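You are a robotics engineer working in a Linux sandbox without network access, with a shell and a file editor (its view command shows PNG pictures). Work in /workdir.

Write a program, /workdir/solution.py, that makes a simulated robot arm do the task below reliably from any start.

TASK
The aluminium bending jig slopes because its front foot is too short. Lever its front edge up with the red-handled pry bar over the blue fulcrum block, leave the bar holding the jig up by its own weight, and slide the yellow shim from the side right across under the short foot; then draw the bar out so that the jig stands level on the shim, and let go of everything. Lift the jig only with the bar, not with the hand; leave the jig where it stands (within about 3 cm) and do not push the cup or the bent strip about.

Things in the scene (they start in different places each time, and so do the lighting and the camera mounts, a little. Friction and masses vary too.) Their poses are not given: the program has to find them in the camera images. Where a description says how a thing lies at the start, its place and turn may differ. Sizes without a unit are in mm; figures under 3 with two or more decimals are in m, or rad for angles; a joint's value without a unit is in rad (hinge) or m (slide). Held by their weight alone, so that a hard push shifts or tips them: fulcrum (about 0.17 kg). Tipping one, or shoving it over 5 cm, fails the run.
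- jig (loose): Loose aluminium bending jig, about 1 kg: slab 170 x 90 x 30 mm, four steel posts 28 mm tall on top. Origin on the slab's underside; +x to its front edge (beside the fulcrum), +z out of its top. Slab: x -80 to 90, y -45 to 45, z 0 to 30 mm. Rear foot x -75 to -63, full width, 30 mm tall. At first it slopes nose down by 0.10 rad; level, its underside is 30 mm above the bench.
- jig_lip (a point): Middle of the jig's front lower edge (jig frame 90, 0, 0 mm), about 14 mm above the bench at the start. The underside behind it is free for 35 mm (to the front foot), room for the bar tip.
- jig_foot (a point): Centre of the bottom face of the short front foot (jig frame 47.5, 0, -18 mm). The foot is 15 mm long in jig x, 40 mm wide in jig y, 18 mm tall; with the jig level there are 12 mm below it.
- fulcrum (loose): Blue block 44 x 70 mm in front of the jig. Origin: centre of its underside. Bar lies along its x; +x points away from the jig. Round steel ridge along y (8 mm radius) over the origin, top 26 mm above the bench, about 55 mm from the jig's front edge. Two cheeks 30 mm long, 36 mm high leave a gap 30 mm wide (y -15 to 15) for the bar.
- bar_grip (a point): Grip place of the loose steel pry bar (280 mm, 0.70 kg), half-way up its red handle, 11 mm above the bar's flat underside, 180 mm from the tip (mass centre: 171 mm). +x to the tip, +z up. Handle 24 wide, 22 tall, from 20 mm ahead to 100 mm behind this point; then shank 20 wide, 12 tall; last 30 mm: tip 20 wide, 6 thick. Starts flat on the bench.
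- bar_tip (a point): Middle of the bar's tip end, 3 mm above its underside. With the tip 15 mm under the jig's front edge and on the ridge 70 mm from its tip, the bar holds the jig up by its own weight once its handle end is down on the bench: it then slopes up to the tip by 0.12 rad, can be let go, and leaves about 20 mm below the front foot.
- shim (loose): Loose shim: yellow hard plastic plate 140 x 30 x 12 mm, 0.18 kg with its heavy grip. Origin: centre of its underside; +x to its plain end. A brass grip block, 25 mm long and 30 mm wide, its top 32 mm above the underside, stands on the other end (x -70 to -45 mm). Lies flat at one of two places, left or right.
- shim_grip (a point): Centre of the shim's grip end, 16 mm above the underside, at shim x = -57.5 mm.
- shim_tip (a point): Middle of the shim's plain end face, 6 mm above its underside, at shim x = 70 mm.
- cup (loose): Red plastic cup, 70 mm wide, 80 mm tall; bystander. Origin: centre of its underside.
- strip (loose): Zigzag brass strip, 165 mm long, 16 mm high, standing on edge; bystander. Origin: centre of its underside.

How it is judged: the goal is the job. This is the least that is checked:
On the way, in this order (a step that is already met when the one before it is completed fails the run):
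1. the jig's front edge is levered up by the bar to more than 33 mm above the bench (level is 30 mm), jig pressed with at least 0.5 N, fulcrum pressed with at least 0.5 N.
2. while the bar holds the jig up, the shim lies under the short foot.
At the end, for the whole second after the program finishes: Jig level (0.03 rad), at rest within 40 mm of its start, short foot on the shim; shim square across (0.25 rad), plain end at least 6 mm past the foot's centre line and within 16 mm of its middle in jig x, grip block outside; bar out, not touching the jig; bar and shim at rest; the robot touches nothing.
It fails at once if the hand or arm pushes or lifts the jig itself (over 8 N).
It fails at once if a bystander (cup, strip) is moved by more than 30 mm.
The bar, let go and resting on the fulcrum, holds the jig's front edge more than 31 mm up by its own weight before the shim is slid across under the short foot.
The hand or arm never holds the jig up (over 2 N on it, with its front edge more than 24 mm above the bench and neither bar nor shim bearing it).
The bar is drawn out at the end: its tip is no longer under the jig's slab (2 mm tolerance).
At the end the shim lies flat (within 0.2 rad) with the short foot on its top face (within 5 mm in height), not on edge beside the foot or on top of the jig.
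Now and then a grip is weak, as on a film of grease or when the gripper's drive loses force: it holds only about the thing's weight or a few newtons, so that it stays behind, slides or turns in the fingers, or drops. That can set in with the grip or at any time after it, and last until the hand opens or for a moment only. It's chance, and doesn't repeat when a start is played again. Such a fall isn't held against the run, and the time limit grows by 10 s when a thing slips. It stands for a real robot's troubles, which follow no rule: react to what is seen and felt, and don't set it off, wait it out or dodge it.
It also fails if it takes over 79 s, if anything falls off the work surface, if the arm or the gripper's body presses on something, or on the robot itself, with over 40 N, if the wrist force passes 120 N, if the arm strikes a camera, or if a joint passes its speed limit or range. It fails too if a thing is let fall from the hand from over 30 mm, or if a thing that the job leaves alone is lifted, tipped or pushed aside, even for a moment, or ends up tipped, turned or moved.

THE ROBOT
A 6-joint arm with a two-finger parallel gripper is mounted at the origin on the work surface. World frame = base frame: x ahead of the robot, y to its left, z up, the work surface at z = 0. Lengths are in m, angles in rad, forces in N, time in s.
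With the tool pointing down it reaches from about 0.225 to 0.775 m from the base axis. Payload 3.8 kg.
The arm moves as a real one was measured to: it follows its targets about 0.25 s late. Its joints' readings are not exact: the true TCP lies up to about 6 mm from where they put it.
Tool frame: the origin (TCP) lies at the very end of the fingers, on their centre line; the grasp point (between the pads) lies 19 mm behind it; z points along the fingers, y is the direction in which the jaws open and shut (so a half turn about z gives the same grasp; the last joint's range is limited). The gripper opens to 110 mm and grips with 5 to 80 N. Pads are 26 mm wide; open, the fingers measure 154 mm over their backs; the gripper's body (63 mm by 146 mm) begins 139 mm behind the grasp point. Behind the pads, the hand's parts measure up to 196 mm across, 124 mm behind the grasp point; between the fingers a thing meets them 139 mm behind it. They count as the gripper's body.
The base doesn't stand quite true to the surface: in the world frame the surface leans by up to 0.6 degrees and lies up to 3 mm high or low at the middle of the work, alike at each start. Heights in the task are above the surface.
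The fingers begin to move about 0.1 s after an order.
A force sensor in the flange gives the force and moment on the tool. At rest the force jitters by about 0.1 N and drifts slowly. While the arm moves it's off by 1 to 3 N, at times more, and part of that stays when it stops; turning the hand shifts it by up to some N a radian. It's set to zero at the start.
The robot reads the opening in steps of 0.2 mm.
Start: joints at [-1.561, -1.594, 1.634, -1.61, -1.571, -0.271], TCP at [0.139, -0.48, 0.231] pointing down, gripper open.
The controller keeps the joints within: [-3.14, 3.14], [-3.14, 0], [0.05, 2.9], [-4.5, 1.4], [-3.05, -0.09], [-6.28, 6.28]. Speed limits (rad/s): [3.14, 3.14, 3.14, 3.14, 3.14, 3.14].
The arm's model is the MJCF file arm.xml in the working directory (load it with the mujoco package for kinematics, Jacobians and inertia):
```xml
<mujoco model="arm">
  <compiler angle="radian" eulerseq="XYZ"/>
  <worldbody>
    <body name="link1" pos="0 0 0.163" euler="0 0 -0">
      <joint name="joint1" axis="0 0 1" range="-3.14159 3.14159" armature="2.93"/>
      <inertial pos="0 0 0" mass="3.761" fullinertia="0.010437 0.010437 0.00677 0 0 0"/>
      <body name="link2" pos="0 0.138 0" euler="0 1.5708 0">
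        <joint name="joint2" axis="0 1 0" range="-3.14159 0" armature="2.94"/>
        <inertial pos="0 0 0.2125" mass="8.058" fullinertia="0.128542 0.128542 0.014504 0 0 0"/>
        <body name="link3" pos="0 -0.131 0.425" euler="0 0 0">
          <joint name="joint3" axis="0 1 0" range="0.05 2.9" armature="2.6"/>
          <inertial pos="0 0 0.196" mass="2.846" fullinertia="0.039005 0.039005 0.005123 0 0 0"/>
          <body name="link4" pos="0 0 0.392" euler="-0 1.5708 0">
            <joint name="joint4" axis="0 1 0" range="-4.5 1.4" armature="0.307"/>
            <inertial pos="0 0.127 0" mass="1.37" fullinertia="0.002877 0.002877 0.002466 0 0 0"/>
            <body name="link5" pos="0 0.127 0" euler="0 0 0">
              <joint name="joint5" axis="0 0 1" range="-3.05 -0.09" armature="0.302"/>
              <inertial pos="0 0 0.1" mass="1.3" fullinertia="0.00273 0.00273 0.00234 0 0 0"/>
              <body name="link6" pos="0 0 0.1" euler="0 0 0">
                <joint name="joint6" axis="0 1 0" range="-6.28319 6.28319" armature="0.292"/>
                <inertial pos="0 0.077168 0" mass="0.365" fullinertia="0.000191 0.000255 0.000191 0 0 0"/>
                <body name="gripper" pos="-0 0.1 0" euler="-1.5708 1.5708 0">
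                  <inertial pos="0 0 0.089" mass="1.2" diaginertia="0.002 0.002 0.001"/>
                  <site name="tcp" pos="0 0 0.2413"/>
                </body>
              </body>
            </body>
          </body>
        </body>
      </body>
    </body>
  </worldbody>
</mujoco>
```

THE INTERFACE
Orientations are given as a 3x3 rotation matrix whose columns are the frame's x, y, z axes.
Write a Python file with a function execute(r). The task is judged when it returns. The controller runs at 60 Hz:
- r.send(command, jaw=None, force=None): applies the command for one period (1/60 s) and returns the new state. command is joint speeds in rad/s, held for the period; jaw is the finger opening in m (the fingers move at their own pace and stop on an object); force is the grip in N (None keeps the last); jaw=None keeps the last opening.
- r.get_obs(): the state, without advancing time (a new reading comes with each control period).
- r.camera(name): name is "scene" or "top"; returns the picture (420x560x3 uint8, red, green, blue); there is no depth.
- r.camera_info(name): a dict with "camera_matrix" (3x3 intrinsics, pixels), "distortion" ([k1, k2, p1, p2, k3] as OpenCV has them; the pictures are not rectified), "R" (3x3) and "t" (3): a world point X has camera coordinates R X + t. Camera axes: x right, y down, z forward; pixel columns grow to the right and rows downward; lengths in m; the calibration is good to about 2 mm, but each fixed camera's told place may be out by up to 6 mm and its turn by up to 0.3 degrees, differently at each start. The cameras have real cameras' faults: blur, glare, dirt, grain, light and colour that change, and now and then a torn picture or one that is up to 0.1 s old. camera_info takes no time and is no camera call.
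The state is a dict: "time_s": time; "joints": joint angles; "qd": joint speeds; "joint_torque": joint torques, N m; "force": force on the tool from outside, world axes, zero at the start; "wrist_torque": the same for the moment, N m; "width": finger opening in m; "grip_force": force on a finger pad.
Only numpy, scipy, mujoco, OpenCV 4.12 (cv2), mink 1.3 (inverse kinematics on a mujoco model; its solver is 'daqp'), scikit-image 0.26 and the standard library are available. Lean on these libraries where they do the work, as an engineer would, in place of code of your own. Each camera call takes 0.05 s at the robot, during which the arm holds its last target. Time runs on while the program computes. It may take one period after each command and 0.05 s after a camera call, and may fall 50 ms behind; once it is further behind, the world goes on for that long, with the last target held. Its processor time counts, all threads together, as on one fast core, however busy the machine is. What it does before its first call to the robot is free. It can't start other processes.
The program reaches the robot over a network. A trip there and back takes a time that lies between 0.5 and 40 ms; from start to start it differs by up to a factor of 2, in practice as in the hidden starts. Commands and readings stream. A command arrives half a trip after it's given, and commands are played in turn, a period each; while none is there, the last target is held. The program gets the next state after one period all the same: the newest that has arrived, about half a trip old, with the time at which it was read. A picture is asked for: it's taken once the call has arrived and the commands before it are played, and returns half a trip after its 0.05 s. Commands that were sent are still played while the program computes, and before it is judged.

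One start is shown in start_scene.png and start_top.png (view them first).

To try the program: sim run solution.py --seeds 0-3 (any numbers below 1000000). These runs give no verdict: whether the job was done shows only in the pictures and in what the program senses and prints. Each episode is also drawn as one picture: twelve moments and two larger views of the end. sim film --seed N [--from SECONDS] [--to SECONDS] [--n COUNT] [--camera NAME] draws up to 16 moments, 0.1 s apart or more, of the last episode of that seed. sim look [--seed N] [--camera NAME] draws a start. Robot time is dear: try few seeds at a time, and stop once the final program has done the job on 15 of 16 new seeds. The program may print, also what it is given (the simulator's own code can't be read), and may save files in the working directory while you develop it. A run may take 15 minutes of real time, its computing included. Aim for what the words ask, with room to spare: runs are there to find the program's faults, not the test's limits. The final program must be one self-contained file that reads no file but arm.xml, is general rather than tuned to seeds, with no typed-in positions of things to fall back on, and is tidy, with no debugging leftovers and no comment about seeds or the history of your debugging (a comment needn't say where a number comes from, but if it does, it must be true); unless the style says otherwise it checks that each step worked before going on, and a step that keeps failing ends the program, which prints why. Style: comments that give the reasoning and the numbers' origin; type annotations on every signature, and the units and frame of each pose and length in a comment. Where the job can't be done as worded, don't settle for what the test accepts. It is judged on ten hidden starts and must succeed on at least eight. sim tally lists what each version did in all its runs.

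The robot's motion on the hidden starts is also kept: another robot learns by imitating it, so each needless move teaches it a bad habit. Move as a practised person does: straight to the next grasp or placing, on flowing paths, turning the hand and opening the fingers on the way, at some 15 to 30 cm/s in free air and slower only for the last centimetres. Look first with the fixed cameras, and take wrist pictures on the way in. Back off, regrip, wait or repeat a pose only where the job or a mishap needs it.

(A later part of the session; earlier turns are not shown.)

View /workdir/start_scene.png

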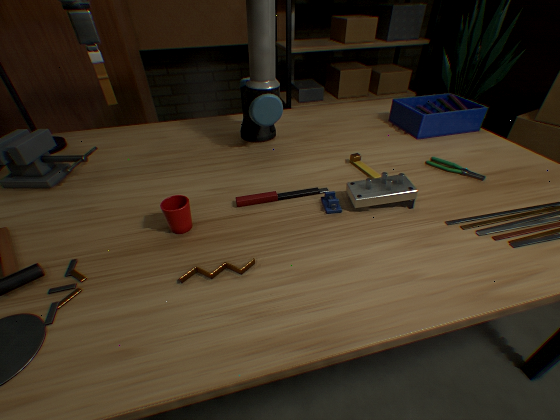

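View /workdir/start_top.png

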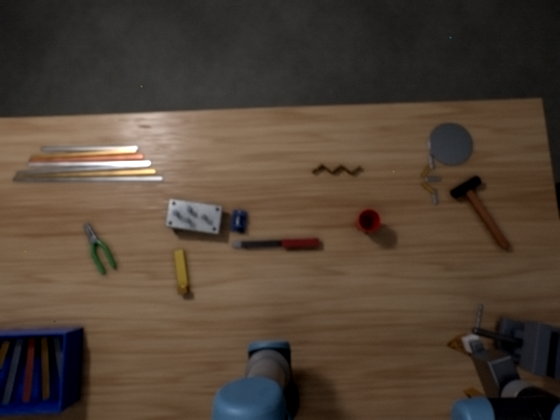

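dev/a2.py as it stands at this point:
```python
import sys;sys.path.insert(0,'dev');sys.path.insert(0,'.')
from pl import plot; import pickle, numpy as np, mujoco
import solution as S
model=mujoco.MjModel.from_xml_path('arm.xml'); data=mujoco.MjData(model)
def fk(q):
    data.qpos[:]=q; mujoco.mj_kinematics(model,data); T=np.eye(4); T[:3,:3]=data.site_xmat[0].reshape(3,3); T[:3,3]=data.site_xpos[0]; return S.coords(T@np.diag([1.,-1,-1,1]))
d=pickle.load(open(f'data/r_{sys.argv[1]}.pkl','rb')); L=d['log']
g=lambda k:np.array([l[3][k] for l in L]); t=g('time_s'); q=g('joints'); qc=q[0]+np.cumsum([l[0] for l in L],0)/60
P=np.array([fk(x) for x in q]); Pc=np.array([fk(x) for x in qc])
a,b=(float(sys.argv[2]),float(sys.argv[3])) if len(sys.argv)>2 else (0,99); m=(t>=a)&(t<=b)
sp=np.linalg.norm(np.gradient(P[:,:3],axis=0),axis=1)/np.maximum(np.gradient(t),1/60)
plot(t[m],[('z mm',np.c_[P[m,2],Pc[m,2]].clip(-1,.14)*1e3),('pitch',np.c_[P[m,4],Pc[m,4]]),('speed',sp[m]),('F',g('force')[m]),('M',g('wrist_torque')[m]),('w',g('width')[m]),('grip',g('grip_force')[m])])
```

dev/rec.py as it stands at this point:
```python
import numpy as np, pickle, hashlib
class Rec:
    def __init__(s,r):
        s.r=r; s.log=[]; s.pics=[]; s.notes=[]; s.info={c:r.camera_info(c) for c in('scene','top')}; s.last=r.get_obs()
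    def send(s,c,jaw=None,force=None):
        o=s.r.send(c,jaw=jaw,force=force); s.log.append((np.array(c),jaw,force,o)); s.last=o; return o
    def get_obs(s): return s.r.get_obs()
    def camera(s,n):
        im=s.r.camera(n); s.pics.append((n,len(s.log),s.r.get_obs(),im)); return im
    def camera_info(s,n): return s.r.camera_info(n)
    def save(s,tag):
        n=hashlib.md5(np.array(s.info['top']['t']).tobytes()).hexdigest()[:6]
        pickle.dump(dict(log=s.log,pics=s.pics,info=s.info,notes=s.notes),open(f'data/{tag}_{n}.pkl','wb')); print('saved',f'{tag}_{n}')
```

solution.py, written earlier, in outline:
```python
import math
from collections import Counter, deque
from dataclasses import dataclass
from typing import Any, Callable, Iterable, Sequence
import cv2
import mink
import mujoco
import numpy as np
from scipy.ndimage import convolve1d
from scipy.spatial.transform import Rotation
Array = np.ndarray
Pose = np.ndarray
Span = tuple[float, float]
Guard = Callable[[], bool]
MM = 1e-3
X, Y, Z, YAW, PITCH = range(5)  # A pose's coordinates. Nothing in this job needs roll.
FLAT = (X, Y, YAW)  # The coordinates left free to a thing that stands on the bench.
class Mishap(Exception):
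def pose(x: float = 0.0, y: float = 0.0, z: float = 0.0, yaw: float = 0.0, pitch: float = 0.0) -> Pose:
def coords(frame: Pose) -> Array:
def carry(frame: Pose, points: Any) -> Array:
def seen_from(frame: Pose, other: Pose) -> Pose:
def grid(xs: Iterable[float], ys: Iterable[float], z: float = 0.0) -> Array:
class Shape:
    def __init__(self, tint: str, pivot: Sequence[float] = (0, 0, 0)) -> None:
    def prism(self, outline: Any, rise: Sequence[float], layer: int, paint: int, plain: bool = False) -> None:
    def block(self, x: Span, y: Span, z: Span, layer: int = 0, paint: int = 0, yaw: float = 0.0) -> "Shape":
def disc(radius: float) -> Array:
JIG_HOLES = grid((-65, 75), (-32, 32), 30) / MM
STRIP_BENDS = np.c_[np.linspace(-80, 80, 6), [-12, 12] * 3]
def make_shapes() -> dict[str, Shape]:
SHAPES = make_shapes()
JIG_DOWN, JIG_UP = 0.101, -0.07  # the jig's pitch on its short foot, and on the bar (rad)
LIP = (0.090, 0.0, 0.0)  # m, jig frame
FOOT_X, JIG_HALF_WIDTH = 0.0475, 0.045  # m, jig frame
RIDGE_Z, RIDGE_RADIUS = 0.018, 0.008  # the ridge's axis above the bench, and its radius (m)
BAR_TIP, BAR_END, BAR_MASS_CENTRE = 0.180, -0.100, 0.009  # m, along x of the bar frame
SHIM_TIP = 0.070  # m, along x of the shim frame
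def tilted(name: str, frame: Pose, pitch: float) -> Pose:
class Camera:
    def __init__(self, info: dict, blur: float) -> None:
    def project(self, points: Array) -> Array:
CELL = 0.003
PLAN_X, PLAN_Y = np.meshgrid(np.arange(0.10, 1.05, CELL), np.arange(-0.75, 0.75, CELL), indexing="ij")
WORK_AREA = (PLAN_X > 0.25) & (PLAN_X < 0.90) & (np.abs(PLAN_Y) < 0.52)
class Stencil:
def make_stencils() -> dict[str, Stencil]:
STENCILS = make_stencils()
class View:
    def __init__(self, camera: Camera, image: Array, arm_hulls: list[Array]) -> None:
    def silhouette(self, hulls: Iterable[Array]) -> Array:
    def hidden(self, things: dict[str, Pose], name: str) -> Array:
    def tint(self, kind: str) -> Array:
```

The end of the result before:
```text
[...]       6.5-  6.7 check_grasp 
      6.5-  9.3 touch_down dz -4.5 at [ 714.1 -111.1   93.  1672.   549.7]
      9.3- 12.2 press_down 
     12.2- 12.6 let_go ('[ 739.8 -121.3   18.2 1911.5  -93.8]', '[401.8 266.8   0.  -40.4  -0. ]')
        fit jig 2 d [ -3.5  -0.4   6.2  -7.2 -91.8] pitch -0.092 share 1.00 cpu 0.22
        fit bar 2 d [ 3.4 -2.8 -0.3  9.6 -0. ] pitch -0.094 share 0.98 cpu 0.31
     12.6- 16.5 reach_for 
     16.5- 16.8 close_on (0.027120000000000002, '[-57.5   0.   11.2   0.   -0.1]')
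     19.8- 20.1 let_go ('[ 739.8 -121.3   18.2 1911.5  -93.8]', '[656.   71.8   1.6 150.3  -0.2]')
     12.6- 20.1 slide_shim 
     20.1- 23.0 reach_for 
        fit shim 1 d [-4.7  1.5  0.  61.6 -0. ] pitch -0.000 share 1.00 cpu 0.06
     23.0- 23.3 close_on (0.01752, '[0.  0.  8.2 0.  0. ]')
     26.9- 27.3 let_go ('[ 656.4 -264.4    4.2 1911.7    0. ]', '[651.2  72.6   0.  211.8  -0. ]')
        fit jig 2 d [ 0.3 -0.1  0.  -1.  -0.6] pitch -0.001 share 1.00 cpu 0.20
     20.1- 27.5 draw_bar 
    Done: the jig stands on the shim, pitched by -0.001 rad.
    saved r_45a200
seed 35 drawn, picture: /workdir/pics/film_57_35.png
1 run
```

```bash
cd /workdir; export OMP_NUM_THREADS=1 OPENBLAS_NUM_THREADS=1; python dev/rp.py 69f322 12 30; cp pics/z.png pics/z1.png; python dev/a2.py 69f322 12.5 19; cp pics/p.png pics/p1.png;  python dev/a2.py 45a200 6.5 13; python dev/rp.py 9c64a5 13 23.5
```

View /workdir/pics/z1.png

View /workdir/pics/p1.png

View /workdir/pics/p.png

View /workdir/pics/z.png

View /workdir/pics/film_57_35.png

```text
13.0 bar [-0.7 -0.6 -6.4 -0.  19.9] 0.93
18.8 jig [ -4.5  -0.1   6.2   3.5 -91.1] 1.0
18.8 bar [ 8.8 -4.7 -0.8 47.1 -0.1] 0.98
27.1 shim [-39.4   2.3   0.  -81.6  -0. ] 0.5
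27.5 jig [ -2.7   0.4   6.7   6.2 -98.9] 1.0
27.5 shim [29.2  1.2  0.  15.4 -0. ] 1.0
29.8 jig [ -2.7   2.4   6.2  29.1 -92.4] 1.0
29.8 bar [ 30.5  11.8  -2.8 -94.9  -0.4] 0.97
13.2 jig [ -2.1   0.7   6.    9.2 -88.7] 1.0
13.2 bar [  1.1   2.   -0.1 -10.1  -0. ] 1.0
23.4 shim [-34.2  -4.3   0.   42.1  -0. ] 0.95
```

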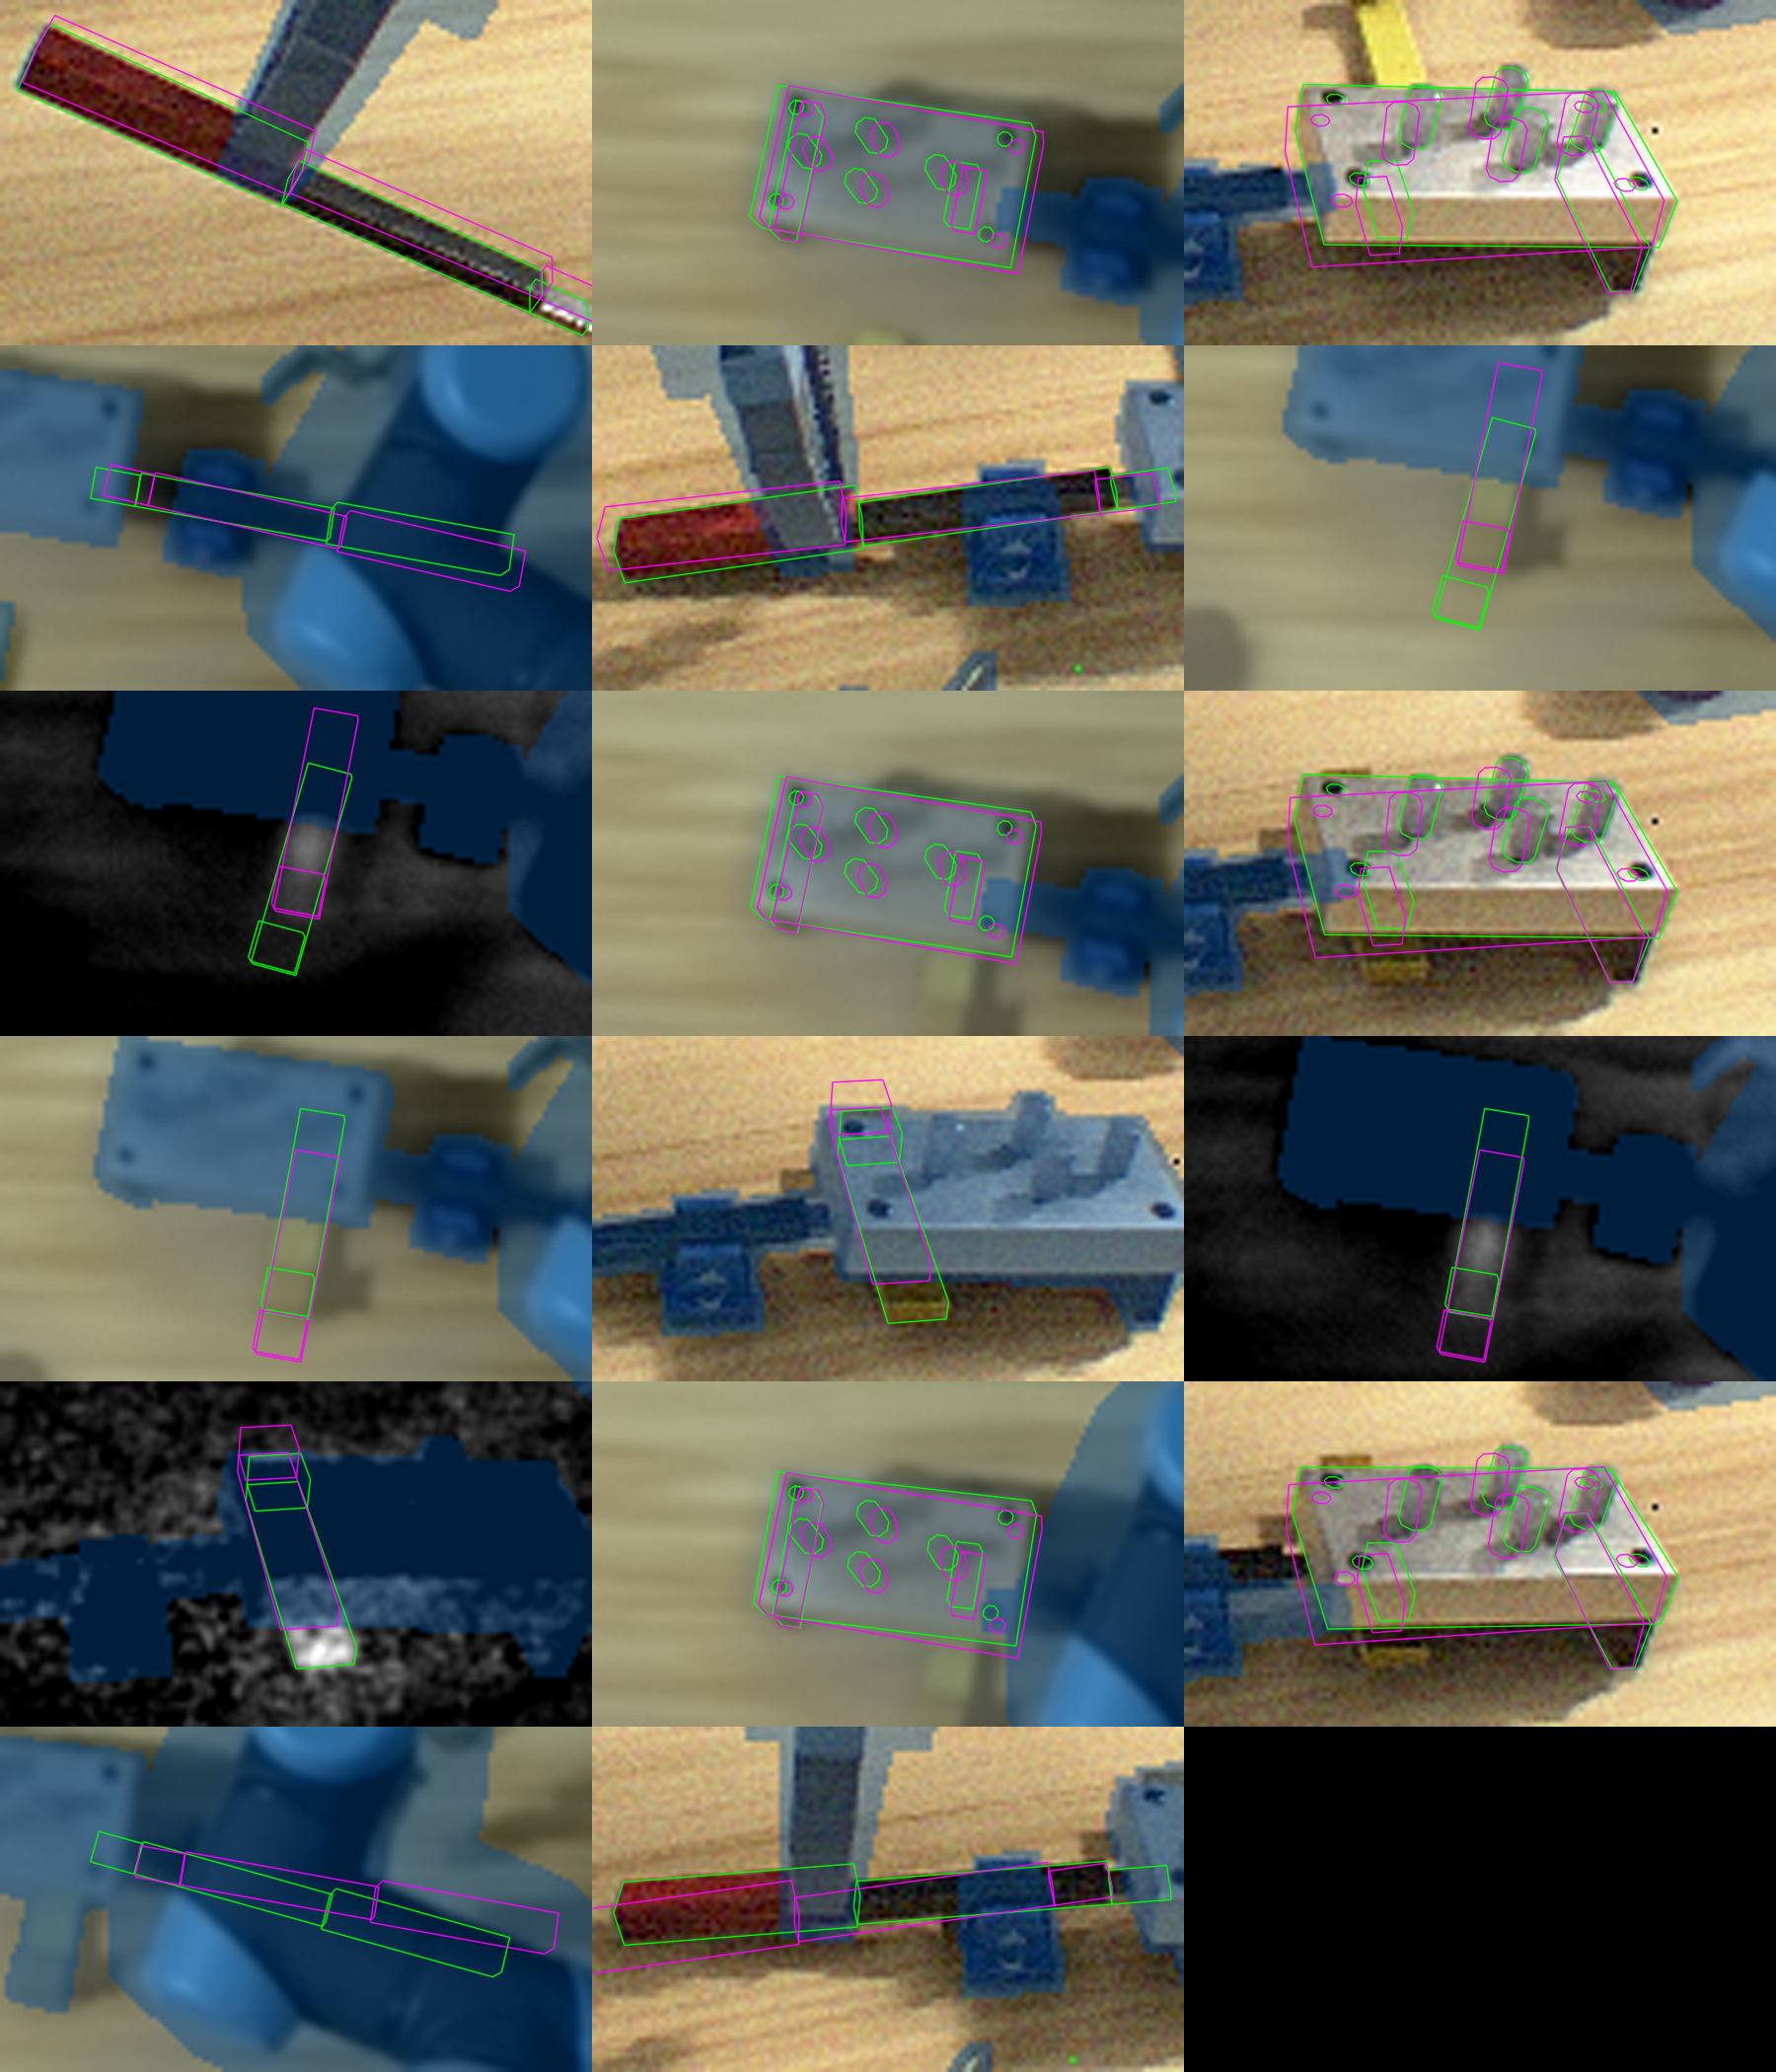

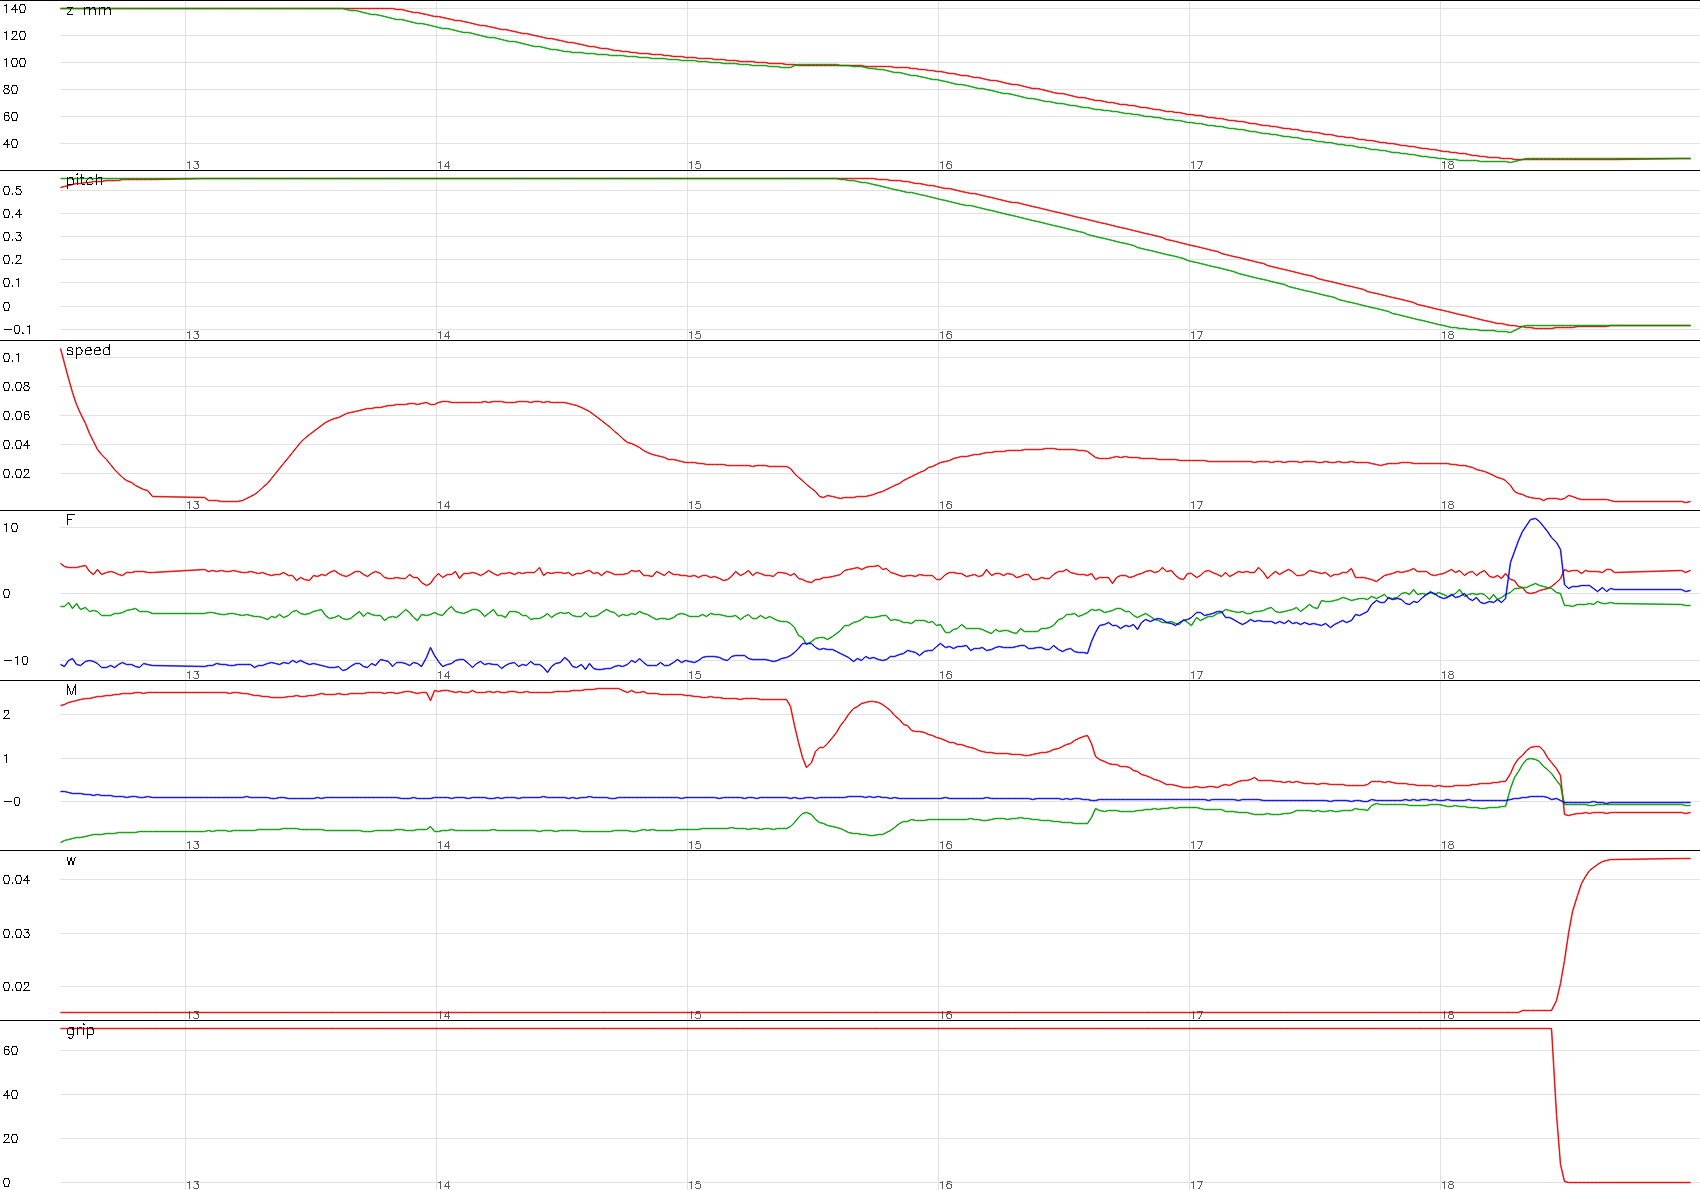

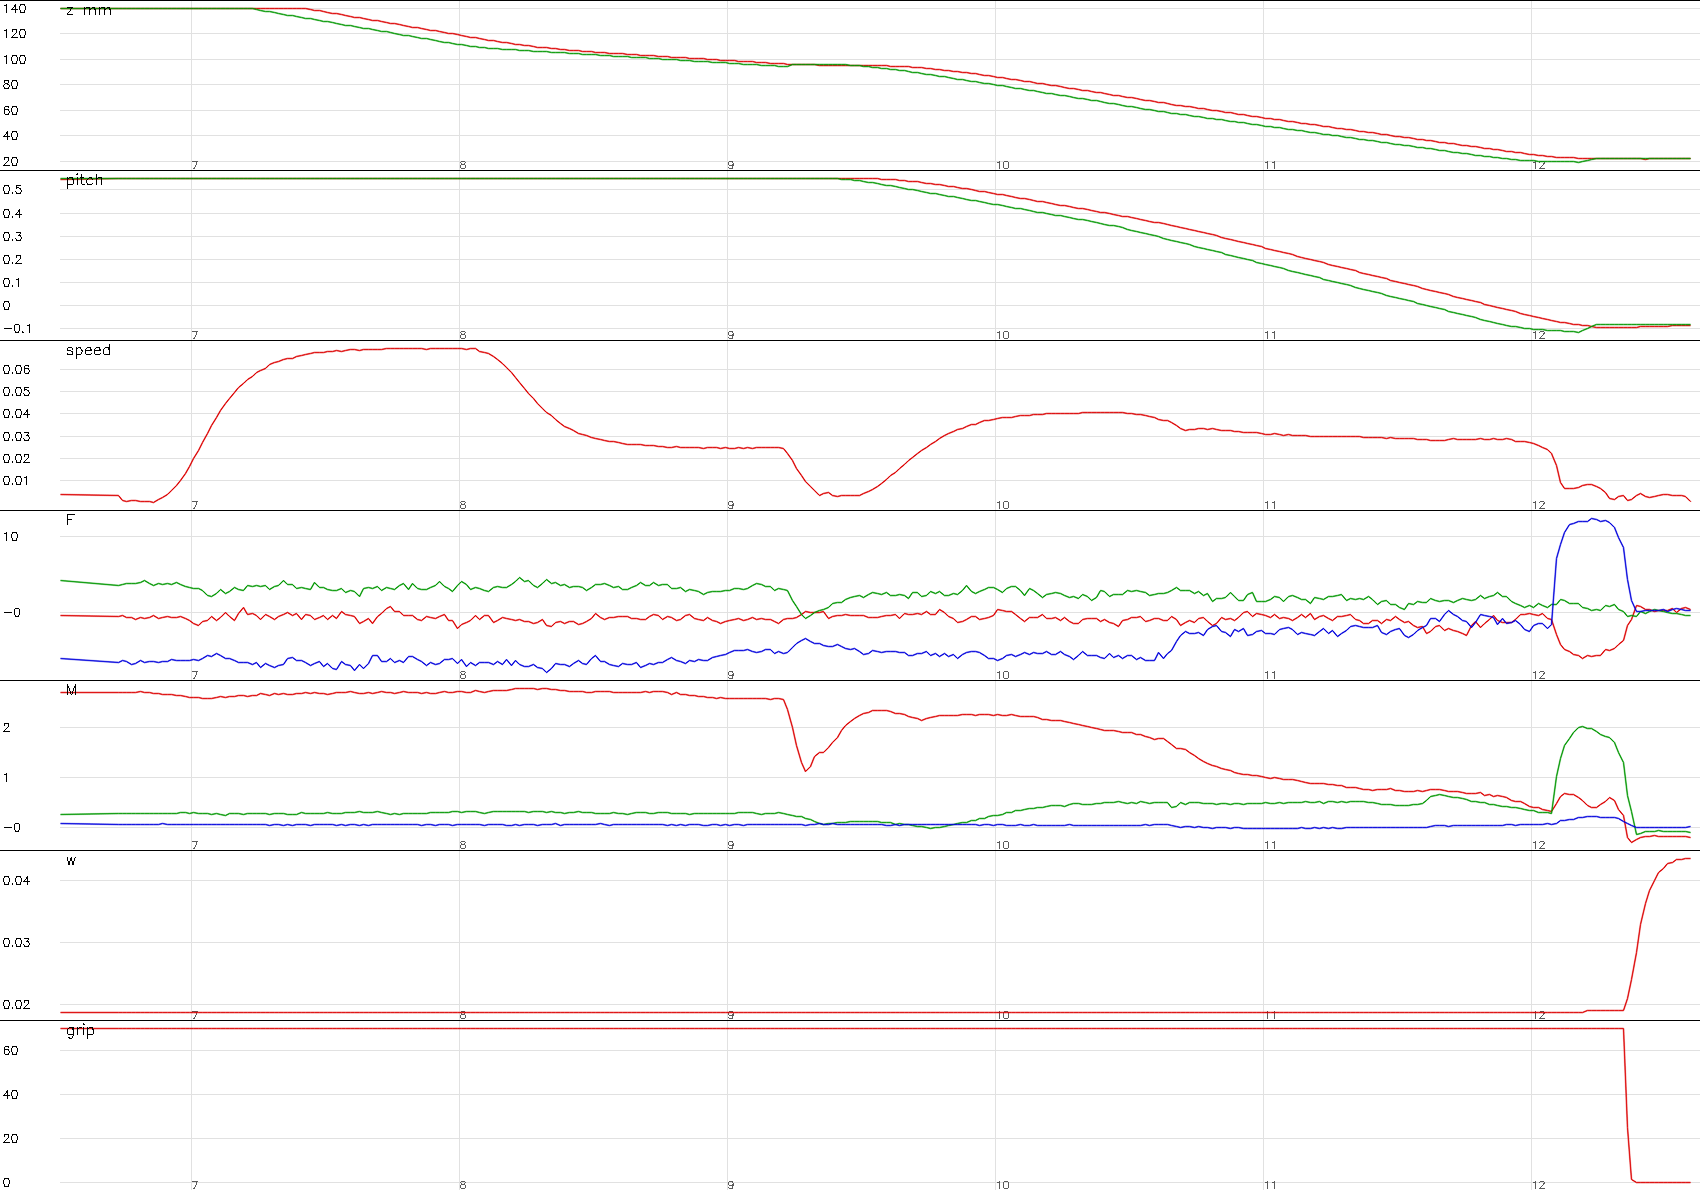

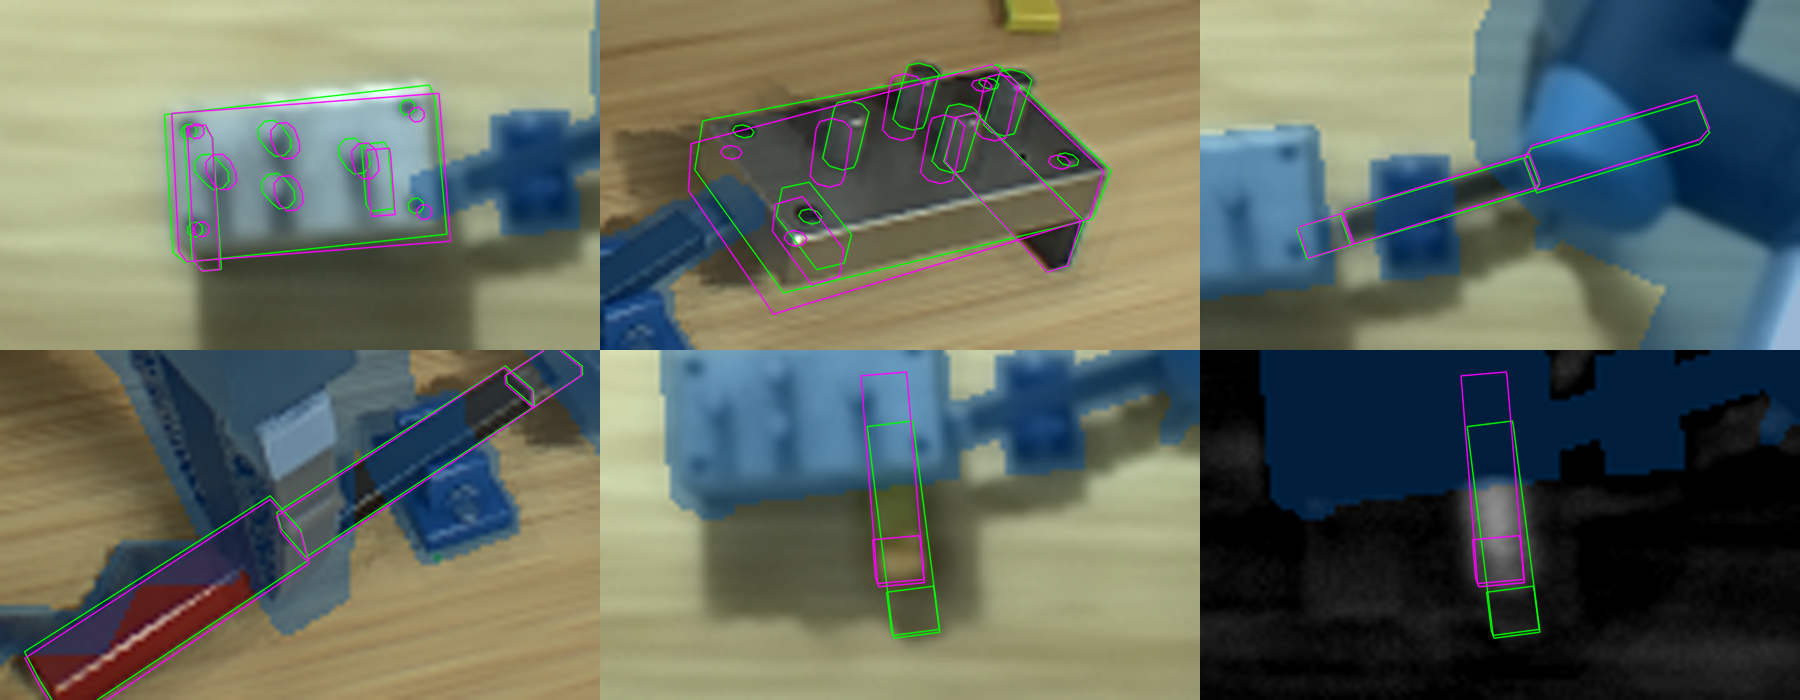

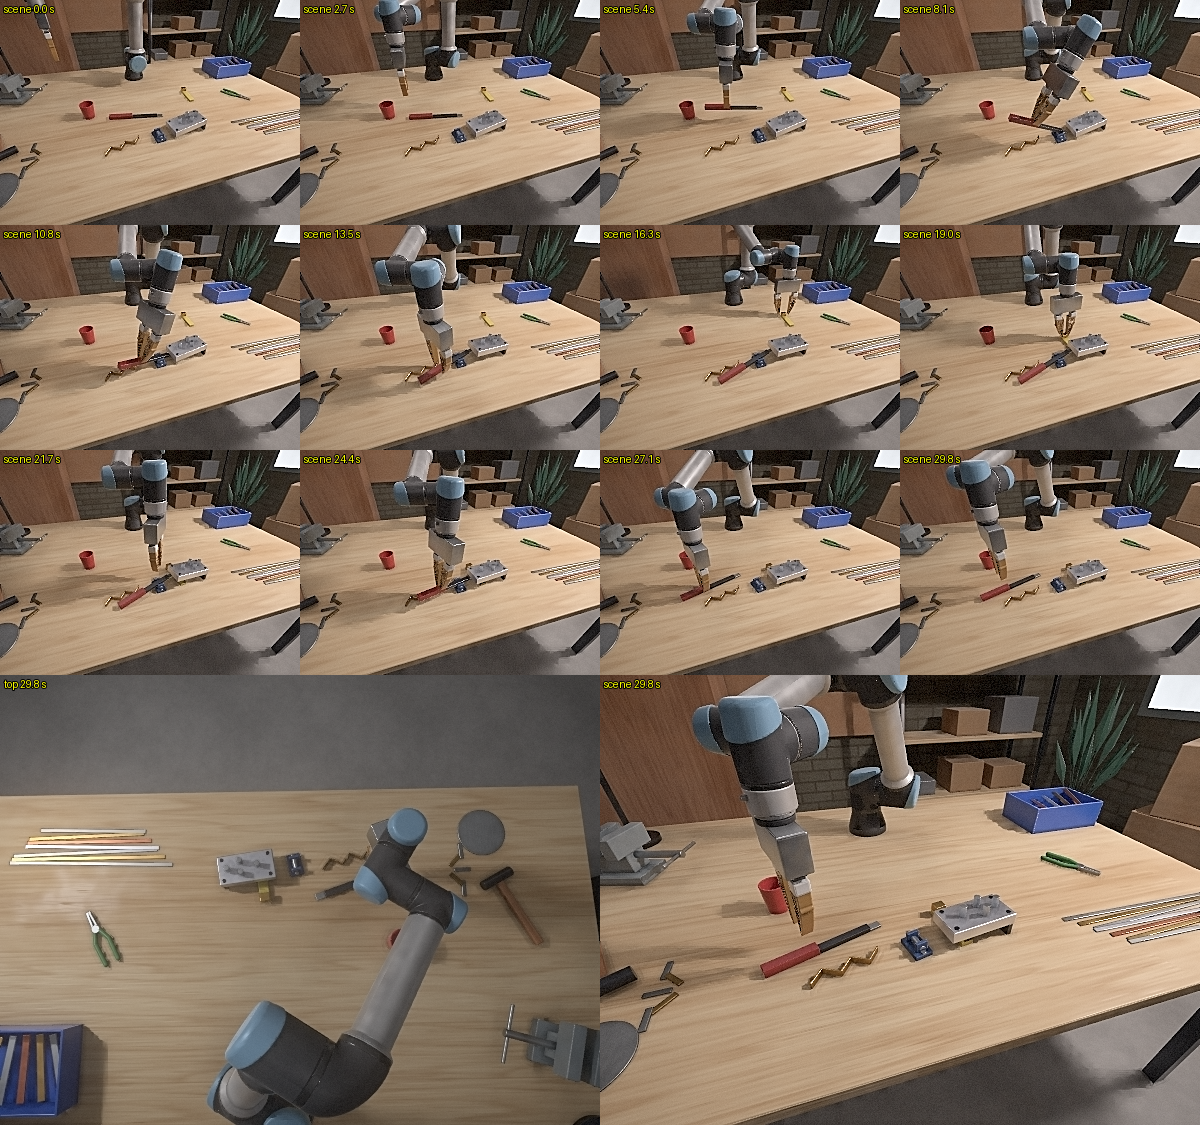

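```bash
cd /workdir; export OMP_NUM_THREADS=1 OPENBLAS_NUM_THREADS=1; python - <<'E'
import pickle
for f in ('69f322','45a200','9c64a5'):
    d=pickle.load(open(f'data/r_{f}.pkl','rb')); last=None; o_=[]
    for c,j,_,o in d['log']:
        w=round(o['width']*1e3,1)
        if j==0 and w<31 and (last is None or abs(w-last)>.4): o_.append('%.2f:%.1f/%.0f'%(o['time_s'],w,o['grip_force'])); last=w
    print(f,' '.join(o_))
E
cat > dev/exp2.py <<'E'
import sys;sys.path.insert(0,'dev');sys.path.insert(0,'.')
from solution import *
from rec import Rec
np.set_printoptions(suppress=True,precision=2,linewidth=200)
def execute(r):
    j=Job(r); j.survey(); arm=j.arm; B=j.things['bar']
    j.reach_for('bar'); arm.add((B@pose(z=.004),CREEP),(B@pose(z=-.008),.006)); arm.play(j.pushed_up(2.)); z0=arm.hand()[2,3]; arm.halt()
    print('bench at bar',coords(B)[:2],round(z0*1e3,1))
    for dz,f in ((.003,45),(.003,75),(.008,45)):
        arm.add((B@pose(z=z0+dz),CREEP)); arm.play(); arm.work_jaw(0,f); w=arm.state['width']
        # tip stays on the bench while the hand is pitched and lifted: the force at the tip gives the torsion it holds
        G=pose(z=z0+dz); T=lambda h,p:B@pose(BAR_TIP,0,h,0,p)@pose(-BAR_TIP)@G
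        arm.add((T(.006,.12),SLOW)); arm.play(); f0=arm.wrench(10); arm.add((T(-.008,.12),.012)); L=[]
        def g(): L.append((carry(arm.hand()@np.linalg.inv(G),(BAR_TIP,0,0))[2]*1e3,(arm.wrench(3)-f0)[2],(arm.wrench(3)-f0)[3:]@B[:3,1])); return False
        arm.play(g); print(dz,f,'w',w,arm.state['width'],arm.state['grip_force'],' '.join('%.1f:%.1f/%.2f'%l for l in L[30::8]))
        arm.add((B@pose(z=z0+dz+.001),SLOW)); arm.play(); arm.work_jaw(.05,f)
    F=j.things['fulcrum']@pose(.07,yaw=np.pi)
    if clearance(carry(F,finger_points(.05))[None],j.things)[0]>.015:
        arm.add(*j.way(F,.05,.05),(F@pose(z=.007),SLOW),(F@pose(z=-.008),.006)); arm.play(lambda:arm.hand()[2,3]<.008 and j.pushed_up(2.5)()); print('bench at work',coords(F)[:2],round(arm.hand()[2,3]*1e3,1)); arm.halt()
E
sim run dev/exp2.py --seeds 8 | grep -v drawn; sed -i 's/((.003,45),(.003,75),(.008,45))/()/' dev/exp2.py; sim run dev/exp2.py --seeds 6-7 | grep bench;  sim run dev/exp2.py --seeds 12-13 | grep bench
```

```text
69f322 3.99:27.8/40 10.43:25.7/5 10.44:21.1/71 11.08:19.7/71 11.10:19.2/58 11.13:18.7/51 11.15:16.6/70 11.17:15.8/70 11.20:15.4/70 21.76:27.4/42 28.17:29.8/5 28.18:24.2/3 28.20:19.2/71 28.22:18.2/70 28.40:18.7/49 28.42:19.7/41 28.43:20.2/38 28.73:19.7/35 28.80:19.2/35 28.83:18.7/35 28.87:18.2/35 28.90:17.5/35 28.92:17.0/35 28.95:15.8/35 28.97:15.1/35 28.98:11.3/8 31.38:29.8/5 31.39:24.2/3 31.41:19.2/71 31.43:18.2/70
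45a200 4.10:25.7/0 4.12:21.4/71 4.74:19.2/70 4.78:18.7/70 16.77:27.1/41 23.21:29.8/0 23.23:24.0/0 23.24:19.2/72 23.26:18.0/70 23.29:17.5/70
9c64a5 4.36:25.7/1 4.38:21.4/71 17.11:28.1/41 27.01:25.2/0 27.02:18.5/0 27.04:13.0/0 27.06:9.1/0 27.07:6.5/0 27.09:4.6/0 27.11:3.1/0 27.12:2.2/0 27.14:1.7/0 27.16:1.2/0 27.18:0.7/0 36.17:29.8/0 36.18:24.2/5 36.20:21.4/70
seed 8: ran (22.66 s, 0.35 s of it while the program computed)
  peaks (forces smoothed over 0.04 s; joint_speed as a share of its limit): {'wrist_N': 24.68, 'joint_speed': 0.3}
  printed:
    bench at bar [ 0.44 -0.05] 0.3
    0.003 45 w 0.021840000000000002 0.021840000000000002 44.986361838746234 3.8:0.1/-0.02 2.4:-0.4/-0.02 0.8:0.7/-0.01 -0.8:1.1/-0.00 -2.3:1.9/-0.07 -3.9:2.4/-0.08 -5.4:2.5/-0.08 -6.9:2.6/-0.09
    0.003 75 w 0.02136 0.02136 74.98849003823125 3.8:-0.1/-0.02 2.4:-0.1/-0.03 0.8:0.1/-0.02 -0.7:1.3/-0.04 -2.2:2.4/-0.11 -3.8:2.7/-0.14 -5.3:3.2/-0.14 -6.8:4.0/-0.14
    0.008 45 w 0.0216 0.00048 0.43680789389943797 4.2:-0.2/-0.01 2.8:0.2/-0.01 1.3:-0.3/-0.02 -0.3:-0.2/-0.01 -1.9:0.3/-0.01 -3.5:0.2/-0.01 -5.1:0.1/-0.01 -6.5:0.1/-0.00
    bench at work [ 0.6  -0.06] 0.9
1 run
    bench at bar [ 0.42 -0.  ] 0.2
    bench at work [ 0.57 -0.01] -0.1
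    bench at bar [ 0.47 -0.07] 0.6
    bench at work [ 0.56 -0.09] 0.3
    bench at bar [ 0.54 -0.11] 1.0
    bench at work [ 0.66 -0.04] 0.7
    bench at bar [0.5  0.02] 0.6
    bench at work [0.62 0.06] 0.3
```

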